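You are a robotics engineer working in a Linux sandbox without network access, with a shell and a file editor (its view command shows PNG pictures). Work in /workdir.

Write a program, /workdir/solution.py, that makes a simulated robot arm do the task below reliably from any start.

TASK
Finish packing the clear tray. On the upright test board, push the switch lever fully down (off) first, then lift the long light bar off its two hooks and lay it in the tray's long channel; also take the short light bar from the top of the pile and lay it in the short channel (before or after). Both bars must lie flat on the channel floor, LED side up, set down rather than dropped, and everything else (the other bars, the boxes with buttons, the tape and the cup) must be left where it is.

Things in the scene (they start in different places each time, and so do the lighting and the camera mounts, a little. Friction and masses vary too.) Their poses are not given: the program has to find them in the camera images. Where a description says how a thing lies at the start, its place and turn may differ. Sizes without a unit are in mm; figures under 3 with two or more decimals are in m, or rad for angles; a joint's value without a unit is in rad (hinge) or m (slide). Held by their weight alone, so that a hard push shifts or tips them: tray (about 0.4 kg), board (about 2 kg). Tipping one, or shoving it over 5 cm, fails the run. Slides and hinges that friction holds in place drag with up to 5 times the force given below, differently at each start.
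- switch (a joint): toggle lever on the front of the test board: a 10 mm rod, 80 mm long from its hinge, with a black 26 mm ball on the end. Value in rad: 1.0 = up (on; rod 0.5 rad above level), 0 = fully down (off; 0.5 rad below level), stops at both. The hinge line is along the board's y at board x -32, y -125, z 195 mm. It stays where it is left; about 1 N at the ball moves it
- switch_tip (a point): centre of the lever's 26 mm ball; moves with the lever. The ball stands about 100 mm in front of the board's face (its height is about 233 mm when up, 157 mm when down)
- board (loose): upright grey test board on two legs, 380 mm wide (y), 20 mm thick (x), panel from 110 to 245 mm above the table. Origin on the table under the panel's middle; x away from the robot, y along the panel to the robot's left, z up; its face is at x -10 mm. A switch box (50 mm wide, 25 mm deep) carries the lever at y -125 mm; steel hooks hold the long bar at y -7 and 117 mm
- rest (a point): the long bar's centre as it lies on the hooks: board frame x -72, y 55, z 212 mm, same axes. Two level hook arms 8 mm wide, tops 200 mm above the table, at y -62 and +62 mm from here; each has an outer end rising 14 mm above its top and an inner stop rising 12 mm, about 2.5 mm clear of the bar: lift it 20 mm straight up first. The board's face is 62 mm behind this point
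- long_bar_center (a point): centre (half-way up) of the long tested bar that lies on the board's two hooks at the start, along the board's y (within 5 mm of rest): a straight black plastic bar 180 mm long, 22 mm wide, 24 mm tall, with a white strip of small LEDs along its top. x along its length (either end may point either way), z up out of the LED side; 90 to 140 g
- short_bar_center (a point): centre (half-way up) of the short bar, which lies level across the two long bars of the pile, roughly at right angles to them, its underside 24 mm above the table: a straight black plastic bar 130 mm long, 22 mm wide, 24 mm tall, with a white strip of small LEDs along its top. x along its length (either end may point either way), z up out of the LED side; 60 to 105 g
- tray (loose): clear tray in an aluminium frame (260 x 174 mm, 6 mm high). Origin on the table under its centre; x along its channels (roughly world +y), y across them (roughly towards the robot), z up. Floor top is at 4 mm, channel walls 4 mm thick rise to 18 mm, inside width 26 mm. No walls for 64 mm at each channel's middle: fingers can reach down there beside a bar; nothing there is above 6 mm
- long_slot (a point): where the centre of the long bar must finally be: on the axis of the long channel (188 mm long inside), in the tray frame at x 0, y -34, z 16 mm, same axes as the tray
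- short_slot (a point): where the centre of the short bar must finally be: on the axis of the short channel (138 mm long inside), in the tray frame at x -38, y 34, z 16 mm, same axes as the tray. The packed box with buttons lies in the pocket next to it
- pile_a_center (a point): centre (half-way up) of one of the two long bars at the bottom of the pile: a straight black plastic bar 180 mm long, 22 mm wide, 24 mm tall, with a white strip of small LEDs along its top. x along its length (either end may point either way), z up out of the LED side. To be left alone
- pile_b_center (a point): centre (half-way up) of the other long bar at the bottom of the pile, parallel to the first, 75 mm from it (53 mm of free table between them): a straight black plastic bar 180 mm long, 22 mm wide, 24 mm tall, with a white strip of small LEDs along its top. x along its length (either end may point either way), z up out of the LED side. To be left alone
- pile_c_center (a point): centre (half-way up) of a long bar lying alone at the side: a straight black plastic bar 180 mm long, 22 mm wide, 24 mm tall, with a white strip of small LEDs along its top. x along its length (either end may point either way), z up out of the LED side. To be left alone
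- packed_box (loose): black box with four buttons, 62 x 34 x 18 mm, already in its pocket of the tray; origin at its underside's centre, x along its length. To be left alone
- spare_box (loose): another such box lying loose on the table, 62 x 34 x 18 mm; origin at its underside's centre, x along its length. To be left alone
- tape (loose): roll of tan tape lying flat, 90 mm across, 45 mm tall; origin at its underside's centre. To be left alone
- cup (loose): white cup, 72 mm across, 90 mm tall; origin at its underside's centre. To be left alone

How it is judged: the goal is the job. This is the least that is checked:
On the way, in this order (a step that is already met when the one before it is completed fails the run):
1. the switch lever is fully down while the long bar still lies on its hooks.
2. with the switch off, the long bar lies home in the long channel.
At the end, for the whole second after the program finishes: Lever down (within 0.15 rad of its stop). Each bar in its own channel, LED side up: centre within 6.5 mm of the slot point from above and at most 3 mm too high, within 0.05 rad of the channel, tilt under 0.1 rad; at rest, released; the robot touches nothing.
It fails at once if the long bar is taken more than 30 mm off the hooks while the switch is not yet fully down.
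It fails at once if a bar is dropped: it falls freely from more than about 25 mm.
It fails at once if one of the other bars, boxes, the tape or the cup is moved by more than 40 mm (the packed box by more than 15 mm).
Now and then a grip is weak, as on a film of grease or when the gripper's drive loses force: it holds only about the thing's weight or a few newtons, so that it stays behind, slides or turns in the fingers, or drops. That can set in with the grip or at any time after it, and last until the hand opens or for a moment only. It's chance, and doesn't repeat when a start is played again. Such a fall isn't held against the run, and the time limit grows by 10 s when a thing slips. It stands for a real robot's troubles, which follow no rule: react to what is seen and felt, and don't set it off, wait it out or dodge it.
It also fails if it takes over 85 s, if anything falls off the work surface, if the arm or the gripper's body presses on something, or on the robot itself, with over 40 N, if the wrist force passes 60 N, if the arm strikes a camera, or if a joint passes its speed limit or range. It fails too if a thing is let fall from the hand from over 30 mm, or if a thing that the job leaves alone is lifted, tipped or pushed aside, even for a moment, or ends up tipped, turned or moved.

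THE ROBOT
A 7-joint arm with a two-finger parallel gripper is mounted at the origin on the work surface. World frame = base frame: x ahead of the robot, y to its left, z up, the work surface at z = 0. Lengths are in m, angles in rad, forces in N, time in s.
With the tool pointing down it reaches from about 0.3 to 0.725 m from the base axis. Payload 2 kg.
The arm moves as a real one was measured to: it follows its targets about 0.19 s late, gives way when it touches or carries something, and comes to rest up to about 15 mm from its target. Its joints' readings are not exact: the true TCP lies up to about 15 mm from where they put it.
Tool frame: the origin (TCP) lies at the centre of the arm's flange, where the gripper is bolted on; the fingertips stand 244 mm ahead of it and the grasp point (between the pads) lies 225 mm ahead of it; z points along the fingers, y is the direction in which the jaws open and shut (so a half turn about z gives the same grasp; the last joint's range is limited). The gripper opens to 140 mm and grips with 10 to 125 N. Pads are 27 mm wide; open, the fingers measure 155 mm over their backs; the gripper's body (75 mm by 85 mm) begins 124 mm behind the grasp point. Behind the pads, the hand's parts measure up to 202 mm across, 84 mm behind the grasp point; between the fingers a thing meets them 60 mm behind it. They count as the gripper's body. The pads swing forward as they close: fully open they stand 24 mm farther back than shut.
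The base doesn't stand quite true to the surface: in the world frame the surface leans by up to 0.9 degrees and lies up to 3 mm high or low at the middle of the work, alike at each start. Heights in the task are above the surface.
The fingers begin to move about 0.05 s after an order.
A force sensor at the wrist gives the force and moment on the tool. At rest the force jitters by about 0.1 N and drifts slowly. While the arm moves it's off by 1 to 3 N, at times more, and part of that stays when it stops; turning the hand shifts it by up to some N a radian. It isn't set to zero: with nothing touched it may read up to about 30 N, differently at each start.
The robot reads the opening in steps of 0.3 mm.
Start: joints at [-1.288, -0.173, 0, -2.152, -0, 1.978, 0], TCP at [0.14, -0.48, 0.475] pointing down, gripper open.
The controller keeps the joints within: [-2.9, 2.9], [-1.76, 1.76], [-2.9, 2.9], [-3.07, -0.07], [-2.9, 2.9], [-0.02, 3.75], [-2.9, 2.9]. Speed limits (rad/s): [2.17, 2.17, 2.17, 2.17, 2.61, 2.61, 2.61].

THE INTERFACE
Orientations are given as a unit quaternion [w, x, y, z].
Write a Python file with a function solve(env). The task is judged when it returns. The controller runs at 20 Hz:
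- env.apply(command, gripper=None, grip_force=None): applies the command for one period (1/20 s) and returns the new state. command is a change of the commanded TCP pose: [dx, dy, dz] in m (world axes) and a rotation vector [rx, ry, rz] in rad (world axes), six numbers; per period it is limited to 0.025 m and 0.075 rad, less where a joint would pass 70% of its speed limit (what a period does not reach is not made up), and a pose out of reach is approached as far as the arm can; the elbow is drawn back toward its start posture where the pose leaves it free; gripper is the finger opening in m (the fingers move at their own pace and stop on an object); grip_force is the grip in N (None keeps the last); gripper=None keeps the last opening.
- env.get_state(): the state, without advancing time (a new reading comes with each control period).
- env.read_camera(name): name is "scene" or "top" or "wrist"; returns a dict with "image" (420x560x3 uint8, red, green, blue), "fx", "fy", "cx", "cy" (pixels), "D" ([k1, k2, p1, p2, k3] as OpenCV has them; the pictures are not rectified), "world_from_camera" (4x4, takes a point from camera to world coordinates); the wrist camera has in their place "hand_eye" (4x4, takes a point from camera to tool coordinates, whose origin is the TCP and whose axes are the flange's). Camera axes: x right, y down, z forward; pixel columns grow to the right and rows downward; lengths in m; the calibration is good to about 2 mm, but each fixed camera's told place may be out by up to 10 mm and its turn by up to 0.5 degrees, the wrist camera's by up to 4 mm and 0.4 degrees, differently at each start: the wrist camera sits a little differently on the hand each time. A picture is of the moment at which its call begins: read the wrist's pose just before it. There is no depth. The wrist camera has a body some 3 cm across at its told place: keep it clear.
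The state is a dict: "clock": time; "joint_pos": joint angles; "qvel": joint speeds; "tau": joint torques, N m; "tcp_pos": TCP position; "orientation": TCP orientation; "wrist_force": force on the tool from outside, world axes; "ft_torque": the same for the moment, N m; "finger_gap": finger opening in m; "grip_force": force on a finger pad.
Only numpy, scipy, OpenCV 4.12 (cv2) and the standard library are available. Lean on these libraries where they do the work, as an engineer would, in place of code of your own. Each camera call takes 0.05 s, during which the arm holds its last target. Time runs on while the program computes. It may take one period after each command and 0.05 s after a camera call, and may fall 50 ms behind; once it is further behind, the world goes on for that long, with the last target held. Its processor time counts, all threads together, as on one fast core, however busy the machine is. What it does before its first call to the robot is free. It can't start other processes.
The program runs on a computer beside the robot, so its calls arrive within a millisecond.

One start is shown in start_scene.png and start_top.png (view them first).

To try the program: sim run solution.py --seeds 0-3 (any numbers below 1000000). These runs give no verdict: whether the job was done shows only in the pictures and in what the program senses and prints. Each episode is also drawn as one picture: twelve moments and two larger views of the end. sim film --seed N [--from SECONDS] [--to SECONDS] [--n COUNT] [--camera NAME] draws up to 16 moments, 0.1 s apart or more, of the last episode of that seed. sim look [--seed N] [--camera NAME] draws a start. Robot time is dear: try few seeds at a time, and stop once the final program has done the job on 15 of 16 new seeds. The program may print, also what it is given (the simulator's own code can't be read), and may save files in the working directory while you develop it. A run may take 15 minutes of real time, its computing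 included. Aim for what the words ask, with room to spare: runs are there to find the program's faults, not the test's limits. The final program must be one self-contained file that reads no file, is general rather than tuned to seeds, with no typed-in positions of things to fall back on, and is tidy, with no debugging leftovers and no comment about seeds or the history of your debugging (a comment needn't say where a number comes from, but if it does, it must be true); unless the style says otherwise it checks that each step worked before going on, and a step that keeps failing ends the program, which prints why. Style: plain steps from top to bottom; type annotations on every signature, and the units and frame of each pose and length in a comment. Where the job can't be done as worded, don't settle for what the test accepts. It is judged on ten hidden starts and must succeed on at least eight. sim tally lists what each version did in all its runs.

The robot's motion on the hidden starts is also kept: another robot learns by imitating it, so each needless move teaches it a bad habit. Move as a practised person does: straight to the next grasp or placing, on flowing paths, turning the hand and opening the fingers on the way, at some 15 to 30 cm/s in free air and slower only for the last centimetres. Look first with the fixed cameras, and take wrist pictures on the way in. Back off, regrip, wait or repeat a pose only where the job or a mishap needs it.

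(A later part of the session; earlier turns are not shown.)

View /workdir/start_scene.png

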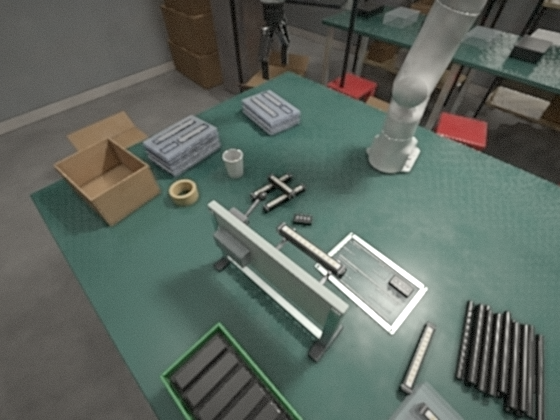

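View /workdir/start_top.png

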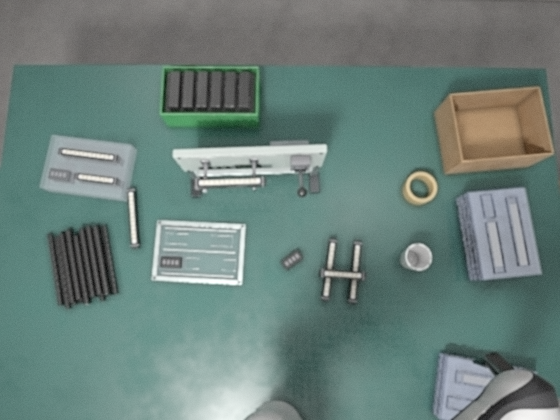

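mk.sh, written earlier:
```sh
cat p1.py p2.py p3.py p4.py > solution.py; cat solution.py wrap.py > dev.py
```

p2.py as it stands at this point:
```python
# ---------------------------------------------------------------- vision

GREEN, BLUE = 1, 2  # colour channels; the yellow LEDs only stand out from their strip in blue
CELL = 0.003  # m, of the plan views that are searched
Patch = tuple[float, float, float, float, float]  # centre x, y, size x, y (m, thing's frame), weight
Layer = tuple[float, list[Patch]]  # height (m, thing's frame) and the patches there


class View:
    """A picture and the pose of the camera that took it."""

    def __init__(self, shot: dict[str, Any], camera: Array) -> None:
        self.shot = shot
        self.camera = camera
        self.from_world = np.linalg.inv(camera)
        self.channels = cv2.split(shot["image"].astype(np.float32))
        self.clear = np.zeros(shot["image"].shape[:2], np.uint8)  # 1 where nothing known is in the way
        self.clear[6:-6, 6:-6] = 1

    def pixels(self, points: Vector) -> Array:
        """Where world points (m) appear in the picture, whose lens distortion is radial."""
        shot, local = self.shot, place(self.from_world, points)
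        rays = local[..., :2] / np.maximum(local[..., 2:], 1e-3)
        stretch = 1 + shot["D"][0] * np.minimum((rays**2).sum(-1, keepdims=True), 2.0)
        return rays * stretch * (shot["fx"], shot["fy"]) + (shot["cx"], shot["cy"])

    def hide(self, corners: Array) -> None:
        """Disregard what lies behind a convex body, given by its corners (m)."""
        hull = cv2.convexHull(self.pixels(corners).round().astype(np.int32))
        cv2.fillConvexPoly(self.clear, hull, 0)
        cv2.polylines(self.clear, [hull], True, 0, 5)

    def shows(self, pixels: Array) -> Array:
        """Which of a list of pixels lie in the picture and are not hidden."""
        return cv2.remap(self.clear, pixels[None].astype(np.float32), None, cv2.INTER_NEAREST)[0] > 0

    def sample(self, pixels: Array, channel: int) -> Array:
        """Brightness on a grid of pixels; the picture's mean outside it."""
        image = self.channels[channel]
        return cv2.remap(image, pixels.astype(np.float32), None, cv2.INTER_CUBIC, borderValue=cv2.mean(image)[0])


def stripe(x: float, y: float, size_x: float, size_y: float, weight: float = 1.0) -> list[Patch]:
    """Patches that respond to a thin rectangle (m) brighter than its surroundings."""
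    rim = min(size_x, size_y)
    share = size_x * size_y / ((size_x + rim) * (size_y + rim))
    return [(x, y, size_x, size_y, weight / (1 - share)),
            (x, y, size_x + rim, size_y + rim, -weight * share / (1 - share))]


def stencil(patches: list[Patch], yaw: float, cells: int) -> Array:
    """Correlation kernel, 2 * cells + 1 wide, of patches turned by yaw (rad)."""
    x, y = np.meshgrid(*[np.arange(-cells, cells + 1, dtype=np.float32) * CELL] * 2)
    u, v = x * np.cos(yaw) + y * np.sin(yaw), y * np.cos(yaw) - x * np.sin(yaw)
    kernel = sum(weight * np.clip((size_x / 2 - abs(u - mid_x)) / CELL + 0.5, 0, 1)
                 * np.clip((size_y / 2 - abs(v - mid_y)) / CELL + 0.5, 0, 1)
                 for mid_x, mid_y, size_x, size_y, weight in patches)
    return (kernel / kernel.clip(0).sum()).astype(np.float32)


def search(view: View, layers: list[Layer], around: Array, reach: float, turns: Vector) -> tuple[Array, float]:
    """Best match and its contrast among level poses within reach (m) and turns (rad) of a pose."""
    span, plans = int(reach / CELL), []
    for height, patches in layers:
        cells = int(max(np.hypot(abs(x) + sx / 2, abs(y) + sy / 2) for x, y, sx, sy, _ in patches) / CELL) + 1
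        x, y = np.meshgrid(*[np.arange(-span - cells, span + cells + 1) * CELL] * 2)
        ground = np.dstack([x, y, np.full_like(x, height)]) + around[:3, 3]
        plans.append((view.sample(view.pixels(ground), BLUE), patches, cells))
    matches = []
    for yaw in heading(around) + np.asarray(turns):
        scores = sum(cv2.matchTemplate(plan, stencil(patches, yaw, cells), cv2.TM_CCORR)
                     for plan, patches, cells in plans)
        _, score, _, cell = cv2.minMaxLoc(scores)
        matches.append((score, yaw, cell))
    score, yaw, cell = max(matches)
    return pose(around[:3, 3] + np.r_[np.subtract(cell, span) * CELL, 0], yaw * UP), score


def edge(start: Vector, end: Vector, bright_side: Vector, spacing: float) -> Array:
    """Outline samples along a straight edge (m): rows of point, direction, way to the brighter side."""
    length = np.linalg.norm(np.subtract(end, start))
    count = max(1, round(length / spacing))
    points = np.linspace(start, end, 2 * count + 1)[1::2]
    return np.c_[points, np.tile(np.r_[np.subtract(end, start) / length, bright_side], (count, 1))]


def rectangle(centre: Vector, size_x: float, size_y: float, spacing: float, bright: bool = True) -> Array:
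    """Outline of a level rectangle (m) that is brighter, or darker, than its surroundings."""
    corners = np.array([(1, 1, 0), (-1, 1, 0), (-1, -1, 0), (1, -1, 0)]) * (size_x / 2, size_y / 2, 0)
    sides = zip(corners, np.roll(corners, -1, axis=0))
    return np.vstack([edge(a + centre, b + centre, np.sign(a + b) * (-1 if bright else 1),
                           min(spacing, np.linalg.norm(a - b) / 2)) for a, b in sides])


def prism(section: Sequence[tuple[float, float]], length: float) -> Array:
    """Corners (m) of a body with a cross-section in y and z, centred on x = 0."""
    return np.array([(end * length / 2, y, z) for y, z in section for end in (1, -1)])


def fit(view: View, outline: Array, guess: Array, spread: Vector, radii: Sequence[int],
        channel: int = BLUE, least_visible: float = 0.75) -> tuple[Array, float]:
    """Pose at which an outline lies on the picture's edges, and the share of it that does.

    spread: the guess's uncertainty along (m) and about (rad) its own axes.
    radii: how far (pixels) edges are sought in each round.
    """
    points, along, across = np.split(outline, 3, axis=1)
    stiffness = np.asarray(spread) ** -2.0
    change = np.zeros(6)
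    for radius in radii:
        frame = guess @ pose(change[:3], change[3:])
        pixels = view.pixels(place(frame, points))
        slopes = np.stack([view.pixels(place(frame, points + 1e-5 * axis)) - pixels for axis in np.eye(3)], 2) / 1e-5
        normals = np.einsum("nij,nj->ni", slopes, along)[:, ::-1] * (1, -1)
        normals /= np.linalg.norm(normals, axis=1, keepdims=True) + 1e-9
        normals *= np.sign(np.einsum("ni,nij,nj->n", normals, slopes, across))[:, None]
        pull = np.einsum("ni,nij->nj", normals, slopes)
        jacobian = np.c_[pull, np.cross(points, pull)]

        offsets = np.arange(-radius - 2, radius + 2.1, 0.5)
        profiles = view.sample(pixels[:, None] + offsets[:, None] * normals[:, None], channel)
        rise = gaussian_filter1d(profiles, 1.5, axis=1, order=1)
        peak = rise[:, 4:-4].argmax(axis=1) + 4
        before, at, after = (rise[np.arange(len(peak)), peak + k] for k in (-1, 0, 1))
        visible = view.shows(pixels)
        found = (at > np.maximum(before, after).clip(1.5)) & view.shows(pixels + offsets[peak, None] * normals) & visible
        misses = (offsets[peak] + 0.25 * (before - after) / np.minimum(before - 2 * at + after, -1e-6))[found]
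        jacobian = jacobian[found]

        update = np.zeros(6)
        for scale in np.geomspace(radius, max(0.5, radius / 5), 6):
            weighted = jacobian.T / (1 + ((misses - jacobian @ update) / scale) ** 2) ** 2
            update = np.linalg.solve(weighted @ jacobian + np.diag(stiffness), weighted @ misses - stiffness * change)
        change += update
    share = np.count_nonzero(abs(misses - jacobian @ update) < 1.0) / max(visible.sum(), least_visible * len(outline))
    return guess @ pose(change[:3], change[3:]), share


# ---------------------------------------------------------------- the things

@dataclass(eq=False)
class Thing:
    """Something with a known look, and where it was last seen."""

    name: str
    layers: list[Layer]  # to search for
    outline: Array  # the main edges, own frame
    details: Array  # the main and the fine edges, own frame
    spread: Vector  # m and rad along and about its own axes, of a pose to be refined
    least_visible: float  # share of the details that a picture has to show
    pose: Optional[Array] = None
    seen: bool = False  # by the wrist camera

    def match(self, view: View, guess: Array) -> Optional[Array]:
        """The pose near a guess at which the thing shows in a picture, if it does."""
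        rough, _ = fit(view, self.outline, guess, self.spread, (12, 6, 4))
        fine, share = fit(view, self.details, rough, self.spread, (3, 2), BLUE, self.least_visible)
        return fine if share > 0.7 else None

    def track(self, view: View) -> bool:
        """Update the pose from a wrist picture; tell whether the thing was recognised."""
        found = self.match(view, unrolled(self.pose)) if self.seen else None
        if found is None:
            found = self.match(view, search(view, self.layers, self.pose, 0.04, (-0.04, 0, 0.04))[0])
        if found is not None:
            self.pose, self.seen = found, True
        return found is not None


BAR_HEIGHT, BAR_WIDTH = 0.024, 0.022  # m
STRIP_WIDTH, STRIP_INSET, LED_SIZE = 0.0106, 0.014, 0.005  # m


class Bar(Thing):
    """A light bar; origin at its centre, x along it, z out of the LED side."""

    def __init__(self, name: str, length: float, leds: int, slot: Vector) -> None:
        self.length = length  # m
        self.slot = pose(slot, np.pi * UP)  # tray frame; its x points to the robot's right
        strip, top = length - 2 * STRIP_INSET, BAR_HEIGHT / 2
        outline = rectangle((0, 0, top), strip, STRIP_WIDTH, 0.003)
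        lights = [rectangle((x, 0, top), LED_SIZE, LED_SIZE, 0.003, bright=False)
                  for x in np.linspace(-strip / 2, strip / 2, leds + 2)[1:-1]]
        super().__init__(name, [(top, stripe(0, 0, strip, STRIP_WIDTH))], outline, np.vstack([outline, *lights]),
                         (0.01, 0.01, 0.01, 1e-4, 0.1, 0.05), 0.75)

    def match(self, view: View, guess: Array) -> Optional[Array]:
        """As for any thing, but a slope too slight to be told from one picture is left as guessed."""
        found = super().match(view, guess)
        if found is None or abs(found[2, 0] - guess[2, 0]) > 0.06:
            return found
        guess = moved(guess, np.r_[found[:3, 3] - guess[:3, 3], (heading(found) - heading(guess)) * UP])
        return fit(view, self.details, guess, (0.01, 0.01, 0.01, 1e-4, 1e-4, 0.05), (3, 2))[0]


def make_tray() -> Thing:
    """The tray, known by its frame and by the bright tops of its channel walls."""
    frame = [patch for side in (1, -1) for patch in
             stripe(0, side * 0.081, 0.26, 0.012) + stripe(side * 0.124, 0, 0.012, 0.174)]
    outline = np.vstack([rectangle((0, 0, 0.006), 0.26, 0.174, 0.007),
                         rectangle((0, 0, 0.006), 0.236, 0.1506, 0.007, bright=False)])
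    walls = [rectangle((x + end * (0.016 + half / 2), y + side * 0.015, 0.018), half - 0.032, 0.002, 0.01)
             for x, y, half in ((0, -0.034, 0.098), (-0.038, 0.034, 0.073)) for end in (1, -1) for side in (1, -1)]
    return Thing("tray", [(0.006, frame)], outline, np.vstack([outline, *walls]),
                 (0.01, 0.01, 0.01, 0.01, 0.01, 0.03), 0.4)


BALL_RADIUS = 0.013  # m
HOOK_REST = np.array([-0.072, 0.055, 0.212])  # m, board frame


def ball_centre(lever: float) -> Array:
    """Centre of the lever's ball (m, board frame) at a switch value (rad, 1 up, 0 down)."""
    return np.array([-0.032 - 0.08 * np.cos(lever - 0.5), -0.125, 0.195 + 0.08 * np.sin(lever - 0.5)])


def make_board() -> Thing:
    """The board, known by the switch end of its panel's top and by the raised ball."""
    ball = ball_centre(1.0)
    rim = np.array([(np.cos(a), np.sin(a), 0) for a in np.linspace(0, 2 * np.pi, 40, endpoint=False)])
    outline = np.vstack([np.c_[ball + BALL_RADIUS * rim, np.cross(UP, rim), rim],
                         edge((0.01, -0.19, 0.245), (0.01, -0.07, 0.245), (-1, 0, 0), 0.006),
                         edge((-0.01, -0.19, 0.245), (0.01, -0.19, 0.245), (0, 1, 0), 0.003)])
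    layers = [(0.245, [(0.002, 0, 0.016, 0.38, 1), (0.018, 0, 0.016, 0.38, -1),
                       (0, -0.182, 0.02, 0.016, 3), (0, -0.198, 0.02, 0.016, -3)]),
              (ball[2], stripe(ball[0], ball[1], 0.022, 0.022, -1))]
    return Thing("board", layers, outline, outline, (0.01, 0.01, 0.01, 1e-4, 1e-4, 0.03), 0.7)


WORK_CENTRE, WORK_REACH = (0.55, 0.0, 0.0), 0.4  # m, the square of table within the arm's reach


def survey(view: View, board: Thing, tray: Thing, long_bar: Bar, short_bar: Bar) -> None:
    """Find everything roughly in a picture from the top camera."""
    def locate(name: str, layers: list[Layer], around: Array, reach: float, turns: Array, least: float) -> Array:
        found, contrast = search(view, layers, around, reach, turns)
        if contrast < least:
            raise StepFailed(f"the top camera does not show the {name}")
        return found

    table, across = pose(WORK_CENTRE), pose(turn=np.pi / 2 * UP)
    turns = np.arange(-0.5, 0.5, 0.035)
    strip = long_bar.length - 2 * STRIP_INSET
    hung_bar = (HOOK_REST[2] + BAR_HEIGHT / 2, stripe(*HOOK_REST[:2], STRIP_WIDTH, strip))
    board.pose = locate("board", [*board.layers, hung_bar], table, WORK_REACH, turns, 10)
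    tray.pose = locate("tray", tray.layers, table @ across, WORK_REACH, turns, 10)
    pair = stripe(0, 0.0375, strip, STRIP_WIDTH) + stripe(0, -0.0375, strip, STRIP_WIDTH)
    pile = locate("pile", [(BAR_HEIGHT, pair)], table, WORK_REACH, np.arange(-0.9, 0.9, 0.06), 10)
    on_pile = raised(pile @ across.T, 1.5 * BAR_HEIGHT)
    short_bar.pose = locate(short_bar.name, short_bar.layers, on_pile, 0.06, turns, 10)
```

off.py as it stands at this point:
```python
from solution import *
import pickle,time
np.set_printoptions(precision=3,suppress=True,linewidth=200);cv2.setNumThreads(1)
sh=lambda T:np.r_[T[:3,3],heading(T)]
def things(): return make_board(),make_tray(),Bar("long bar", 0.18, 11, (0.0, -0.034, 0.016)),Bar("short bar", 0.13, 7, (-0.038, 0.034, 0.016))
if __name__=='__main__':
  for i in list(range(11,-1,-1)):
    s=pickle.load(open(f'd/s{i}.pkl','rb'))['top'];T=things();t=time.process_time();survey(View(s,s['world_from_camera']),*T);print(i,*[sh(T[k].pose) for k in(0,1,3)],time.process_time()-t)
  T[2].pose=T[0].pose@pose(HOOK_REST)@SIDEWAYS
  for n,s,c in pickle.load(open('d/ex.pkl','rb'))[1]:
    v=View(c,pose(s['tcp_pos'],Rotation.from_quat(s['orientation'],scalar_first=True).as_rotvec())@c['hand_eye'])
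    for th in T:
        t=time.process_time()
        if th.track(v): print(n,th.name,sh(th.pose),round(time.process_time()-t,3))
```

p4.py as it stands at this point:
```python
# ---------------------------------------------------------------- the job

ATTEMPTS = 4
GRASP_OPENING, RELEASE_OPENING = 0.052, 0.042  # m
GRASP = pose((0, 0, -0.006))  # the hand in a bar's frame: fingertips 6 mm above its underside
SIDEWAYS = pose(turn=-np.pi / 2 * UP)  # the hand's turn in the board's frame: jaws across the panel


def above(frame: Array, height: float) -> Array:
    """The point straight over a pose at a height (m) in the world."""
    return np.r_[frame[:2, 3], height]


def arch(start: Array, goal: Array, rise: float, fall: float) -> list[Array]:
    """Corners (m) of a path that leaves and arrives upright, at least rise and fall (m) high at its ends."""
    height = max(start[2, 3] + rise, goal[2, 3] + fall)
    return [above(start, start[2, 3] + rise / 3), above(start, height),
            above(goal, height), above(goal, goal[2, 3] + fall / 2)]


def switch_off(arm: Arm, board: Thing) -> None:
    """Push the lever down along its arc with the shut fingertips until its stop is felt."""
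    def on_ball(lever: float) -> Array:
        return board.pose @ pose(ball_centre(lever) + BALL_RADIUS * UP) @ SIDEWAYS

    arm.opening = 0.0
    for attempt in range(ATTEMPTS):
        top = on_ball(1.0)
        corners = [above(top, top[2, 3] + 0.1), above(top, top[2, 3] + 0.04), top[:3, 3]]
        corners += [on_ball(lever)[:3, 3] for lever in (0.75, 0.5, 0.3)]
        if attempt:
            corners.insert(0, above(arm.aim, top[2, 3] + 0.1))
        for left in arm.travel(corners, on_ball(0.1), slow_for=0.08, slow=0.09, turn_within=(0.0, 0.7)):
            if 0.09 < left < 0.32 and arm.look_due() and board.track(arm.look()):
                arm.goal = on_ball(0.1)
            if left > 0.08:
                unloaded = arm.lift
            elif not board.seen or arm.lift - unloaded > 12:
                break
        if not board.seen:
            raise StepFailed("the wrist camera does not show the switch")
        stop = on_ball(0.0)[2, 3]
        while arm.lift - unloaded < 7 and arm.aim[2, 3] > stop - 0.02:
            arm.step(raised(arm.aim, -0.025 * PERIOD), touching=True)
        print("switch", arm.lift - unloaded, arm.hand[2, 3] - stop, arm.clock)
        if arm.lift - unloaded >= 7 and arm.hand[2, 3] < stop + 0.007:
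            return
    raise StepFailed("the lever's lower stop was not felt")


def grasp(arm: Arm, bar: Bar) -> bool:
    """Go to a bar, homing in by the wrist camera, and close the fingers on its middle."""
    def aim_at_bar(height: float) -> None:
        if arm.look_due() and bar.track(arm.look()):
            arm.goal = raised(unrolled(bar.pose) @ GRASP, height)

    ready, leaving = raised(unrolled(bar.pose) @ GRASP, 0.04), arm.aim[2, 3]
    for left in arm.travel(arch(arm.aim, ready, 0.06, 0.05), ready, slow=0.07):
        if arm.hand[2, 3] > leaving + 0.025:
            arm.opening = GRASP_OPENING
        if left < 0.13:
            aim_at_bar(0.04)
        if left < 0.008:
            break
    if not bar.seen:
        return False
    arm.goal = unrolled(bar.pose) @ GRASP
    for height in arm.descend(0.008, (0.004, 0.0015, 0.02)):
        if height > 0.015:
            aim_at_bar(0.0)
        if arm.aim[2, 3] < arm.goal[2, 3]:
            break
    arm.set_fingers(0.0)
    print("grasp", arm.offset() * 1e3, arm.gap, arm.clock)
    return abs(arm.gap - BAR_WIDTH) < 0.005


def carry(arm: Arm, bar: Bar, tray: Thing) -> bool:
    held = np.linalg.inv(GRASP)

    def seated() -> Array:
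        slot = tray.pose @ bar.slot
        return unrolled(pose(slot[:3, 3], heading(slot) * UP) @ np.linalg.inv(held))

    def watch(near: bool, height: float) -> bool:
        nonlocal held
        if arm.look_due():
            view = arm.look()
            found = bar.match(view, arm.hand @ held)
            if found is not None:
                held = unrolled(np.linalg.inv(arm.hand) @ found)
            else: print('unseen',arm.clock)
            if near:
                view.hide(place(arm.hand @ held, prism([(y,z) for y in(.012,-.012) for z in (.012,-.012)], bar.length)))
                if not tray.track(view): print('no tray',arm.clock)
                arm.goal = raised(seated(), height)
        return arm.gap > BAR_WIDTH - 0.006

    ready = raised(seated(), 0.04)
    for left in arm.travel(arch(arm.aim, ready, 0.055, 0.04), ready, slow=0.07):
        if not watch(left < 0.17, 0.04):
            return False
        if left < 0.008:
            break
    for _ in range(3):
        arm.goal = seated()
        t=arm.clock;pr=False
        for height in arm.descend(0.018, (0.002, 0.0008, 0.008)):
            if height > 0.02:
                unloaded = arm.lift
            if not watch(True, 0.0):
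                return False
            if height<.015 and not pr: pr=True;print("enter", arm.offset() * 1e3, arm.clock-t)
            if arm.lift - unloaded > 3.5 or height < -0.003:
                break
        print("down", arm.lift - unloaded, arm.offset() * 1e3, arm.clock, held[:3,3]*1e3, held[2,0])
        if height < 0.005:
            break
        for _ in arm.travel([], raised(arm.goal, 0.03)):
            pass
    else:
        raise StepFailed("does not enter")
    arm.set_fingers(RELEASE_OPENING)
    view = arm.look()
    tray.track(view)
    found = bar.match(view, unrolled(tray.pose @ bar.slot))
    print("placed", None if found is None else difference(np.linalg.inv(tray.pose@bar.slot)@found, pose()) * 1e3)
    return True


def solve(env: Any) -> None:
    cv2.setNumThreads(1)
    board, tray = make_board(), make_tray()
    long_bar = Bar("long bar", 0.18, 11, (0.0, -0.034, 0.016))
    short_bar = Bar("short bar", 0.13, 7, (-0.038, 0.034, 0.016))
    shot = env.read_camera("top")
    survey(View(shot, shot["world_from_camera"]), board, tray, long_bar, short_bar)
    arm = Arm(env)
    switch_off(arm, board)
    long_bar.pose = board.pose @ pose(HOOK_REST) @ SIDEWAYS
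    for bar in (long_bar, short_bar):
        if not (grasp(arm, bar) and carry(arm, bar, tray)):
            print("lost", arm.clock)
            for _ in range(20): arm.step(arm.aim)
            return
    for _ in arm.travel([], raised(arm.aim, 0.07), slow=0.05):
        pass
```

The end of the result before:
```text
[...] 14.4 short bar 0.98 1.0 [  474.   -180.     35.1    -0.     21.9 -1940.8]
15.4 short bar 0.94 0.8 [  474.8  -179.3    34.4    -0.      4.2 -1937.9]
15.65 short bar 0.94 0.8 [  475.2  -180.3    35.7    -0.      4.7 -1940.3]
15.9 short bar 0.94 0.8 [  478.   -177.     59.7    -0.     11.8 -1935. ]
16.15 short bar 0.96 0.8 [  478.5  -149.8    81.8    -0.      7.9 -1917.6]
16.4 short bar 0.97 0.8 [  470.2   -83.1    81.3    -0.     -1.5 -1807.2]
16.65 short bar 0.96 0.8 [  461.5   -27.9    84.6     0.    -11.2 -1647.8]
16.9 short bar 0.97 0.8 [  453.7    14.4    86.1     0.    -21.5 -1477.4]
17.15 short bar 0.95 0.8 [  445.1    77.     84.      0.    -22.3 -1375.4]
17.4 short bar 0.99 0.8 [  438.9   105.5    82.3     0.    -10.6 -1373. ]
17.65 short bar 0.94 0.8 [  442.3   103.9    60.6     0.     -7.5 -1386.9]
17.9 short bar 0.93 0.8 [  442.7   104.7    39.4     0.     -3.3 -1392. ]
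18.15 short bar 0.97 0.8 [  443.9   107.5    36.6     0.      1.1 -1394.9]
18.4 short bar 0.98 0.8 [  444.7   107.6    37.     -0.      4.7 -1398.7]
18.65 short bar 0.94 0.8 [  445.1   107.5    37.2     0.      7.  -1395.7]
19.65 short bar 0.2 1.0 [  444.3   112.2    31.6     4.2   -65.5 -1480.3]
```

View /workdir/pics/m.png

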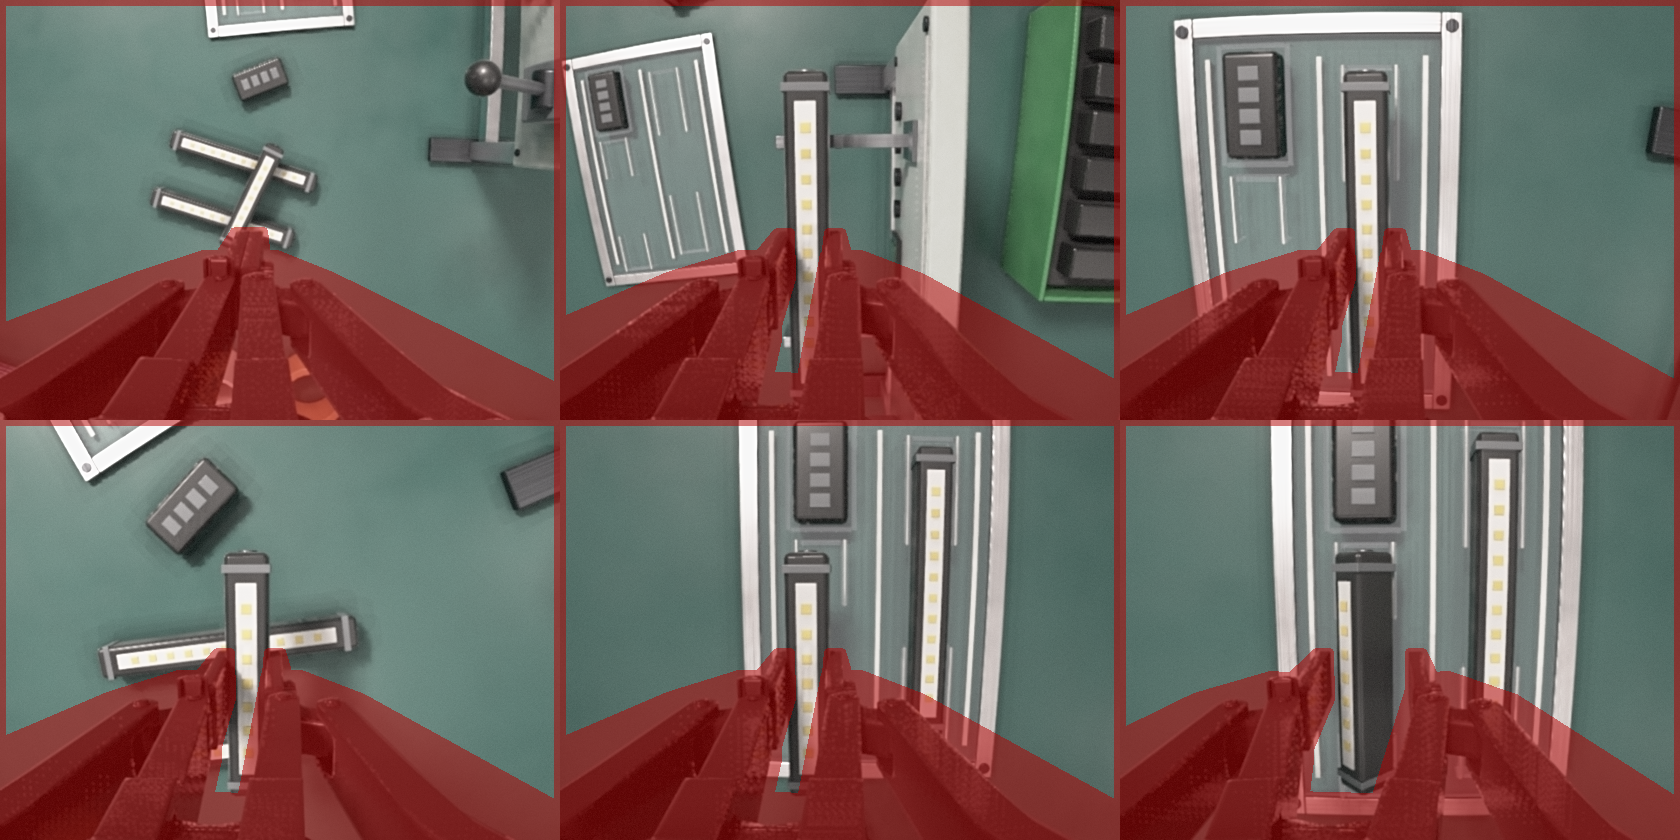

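```bash
cd /workdir; python3 - <<'E'
s=open('p2.py').read()
a=s.index('def make_board');b=s.index('WORK_CENTRE, WORK')
s=s[:a]+'''class Board(Thing):
    """The test board, known by the switch end of its panel's top and by the raised ball."""

    def __init__(self) -> None:
        ball = ball_centre(1.0)
        self.panel = np.vstack([edge((0.01, -0.19, 0.245), (0.01, -0.07, 0.245), (-1, 0, 0), 0.006),
                                edge((-0.01, -0.19, 0.245), (0.01, -0.19, 0.245), (0, 1, 0), 0.003)])
        layers = [(0.245, [(0.002, 0, 0.016, 0.38, 1), (0.018, 0, 0.016, 0.38, -1),
                           (0, -0.182, 0.02, 0.016, 3), (0, -0.198, 0.02, 0.016, -3)]),
                  (ball[2], stripe(ball[0], ball[1], 0.022, 0.022, -1))]
        super().__init__("board", layers, self.panel, self.panel, (0.01, 0.01, 0.01, 1e-4, 1e-4, 0.03), 0.9)

    def match(self, view: View, guess: Array) -> Optional[Array]:
        """As for any thing, with the ball's rim as it shows from this camera, less the side of the rod."""
        ball = ball_centre(1.0)
        sight = place(np.linalg.inv(guess), view.camera[:3, 3]) - ball
        facing, _ = Rotation.align_vectors(sight, UP)
        rim = facing.apply([(np.cos(a), np.sin(a), 0) for a in np.linspace(0.6, 2 * np.pi - 0.6, 32)])
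        circle = np.c_[ball + BALL_RADIUS * rim, np.cross(facing.apply(UP), rim), rim]
        self.outline = self.details = np.vstack([self.panel, circle])
        return super().match(view, guess)


'''+s[b:]
s=s.replace("0.1, 0.05), 0.75)","0.1, 0.05), 0.68)")
open('p2.py','w').write(s)
E
sed -i 's/make_board()/Board()/' p4.py off.py; sed -i 's/RELEASE_OPENING = 0.052/RELEASE_OPENING = 0.058/' p4.py; sh mk.sh; sim run dev.py --seeds 0-3 | grep -v drawn
```

```text
seed 0: ran (22.0 s, 0.25 s of it while the program computed)
  peaks (forces smoothed over 0.04 s; joint_speed as a share of its limit): {'wrist_N': 9.49, 'joint_speed': 0.51}
  printed:
    switch 7.759051970370368 -0.0028025814400189086 5.45
    grasp [ 3.8  0.1  0.7 -5.1] 0.019592 8.85
    enter [ 1.2 -0.  13.5 -0.9] 3.4000000000000004
    down 6.949678805616891 [ 0.9  0.8 -0.8 -0.3] 14.85 [-3.7 -0.2  6. ] -2.357863745273336e-05
    placed [  1.    1.2  -1.2 -22.3   0.    2.1]
    grasp [-0.2  0.7  0.  -0. ] 0.019908 18.95
    lost 19.7
    log a00f04 t 20.7
    WEAK [(0.9, 0), (19.4, 37), (19.45, 10)] (19.6, 0) 0
seed 1: ran (25.94 s, 0.24 s of it while the program computed)
  peaks (forces smoothed over 0.04 s; joint_speed as a share of its limit): {'wrist_N': 10.02, 'joint_speed': 0.47}
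  printed:
    switch 9.603475349764755 0.0012128299668967557 5.1417
    grasp [ 2.3  0.2  0.5 -8.3] 0.019592 8.5417
    enter [ 0.9  0.2 13.9 -4.2] 3.5500000000000007
    down 3.768959398265077 [ 0.4  1.8 -1.3 -0.3] 15.1417 [-2.6 -0.7  6. ] -4.1662632880163486e-05
    placed [  0.4   1.4  -1.3 -32.2  -0.   -0. ]
    grasp [-0.3  1.8 -0.1 -0.2] 0.019908 19.2917
    enter [-0.6 -0.4 14.8 -1.4] 1.1999999999999993
    down 3.2649488034193603 [ 0.1  0.1 -3.2  1.3] 23.5417 [ 0.3 -0.9  5.2] 0.00010829747533857797
    placed [  0.2   0.5  -3.8 -10.7   0.    5.7]
    log 5b344a t 24.6417
seed 2: ran (4.7 s, 0.25 s of it while the program computed)
  peaks (forces smoothed over 0.04 s; joint_speed as a share of its limit): {'wrist_N': 1.6, 'joint_speed': 0.35}
  printed:
    Traceback (most recent call last):
      File "/workdir/dev.py", line 663, in solve
        try: _solve(_Env(env))
             ~~~~~~^^^^^^^^^^^
      File "/workdir/dev.py", line 638, in solve
        switch_off(arm, board)
        ~~~~~~~~~~^^^^^^^^^^^^
      File "/workdir/dev.py", line 540, in switch_off
        raise StepFailed("the wrist camera does not show the switch")
    program.StepFailed: the wrist camera does not show the switch
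    
    log fb9d56 t 3.4
seed 3: ran (4.71 s, 0.26 s of it while the program computed)
  peaks (forces smoothed over 0.04 s; joint_speed as a share of its limit): {'wrist_N': 1.54, 'joint_speed': 0.41}
  printed:
    Traceback (most recent call last):
      File "/workdir/dev.py", line 663, in solve
        try: _solve(_Env(env))
             ~~~~~~^^^^^^^^^^^
      File "/workdir/dev.py", line 638, in solve
        switch_off(arm, board)
        ~~~~~~~~~~^^^^^^^^^^^^
      File "/workdir/dev.py", line 540, in switch_off
        raise StepFailed("the wrist camera does not show the switch")
    program.StepFailed: the wrist camera does not show the switch
    
    log 902816 t 3.4083
4 run
```

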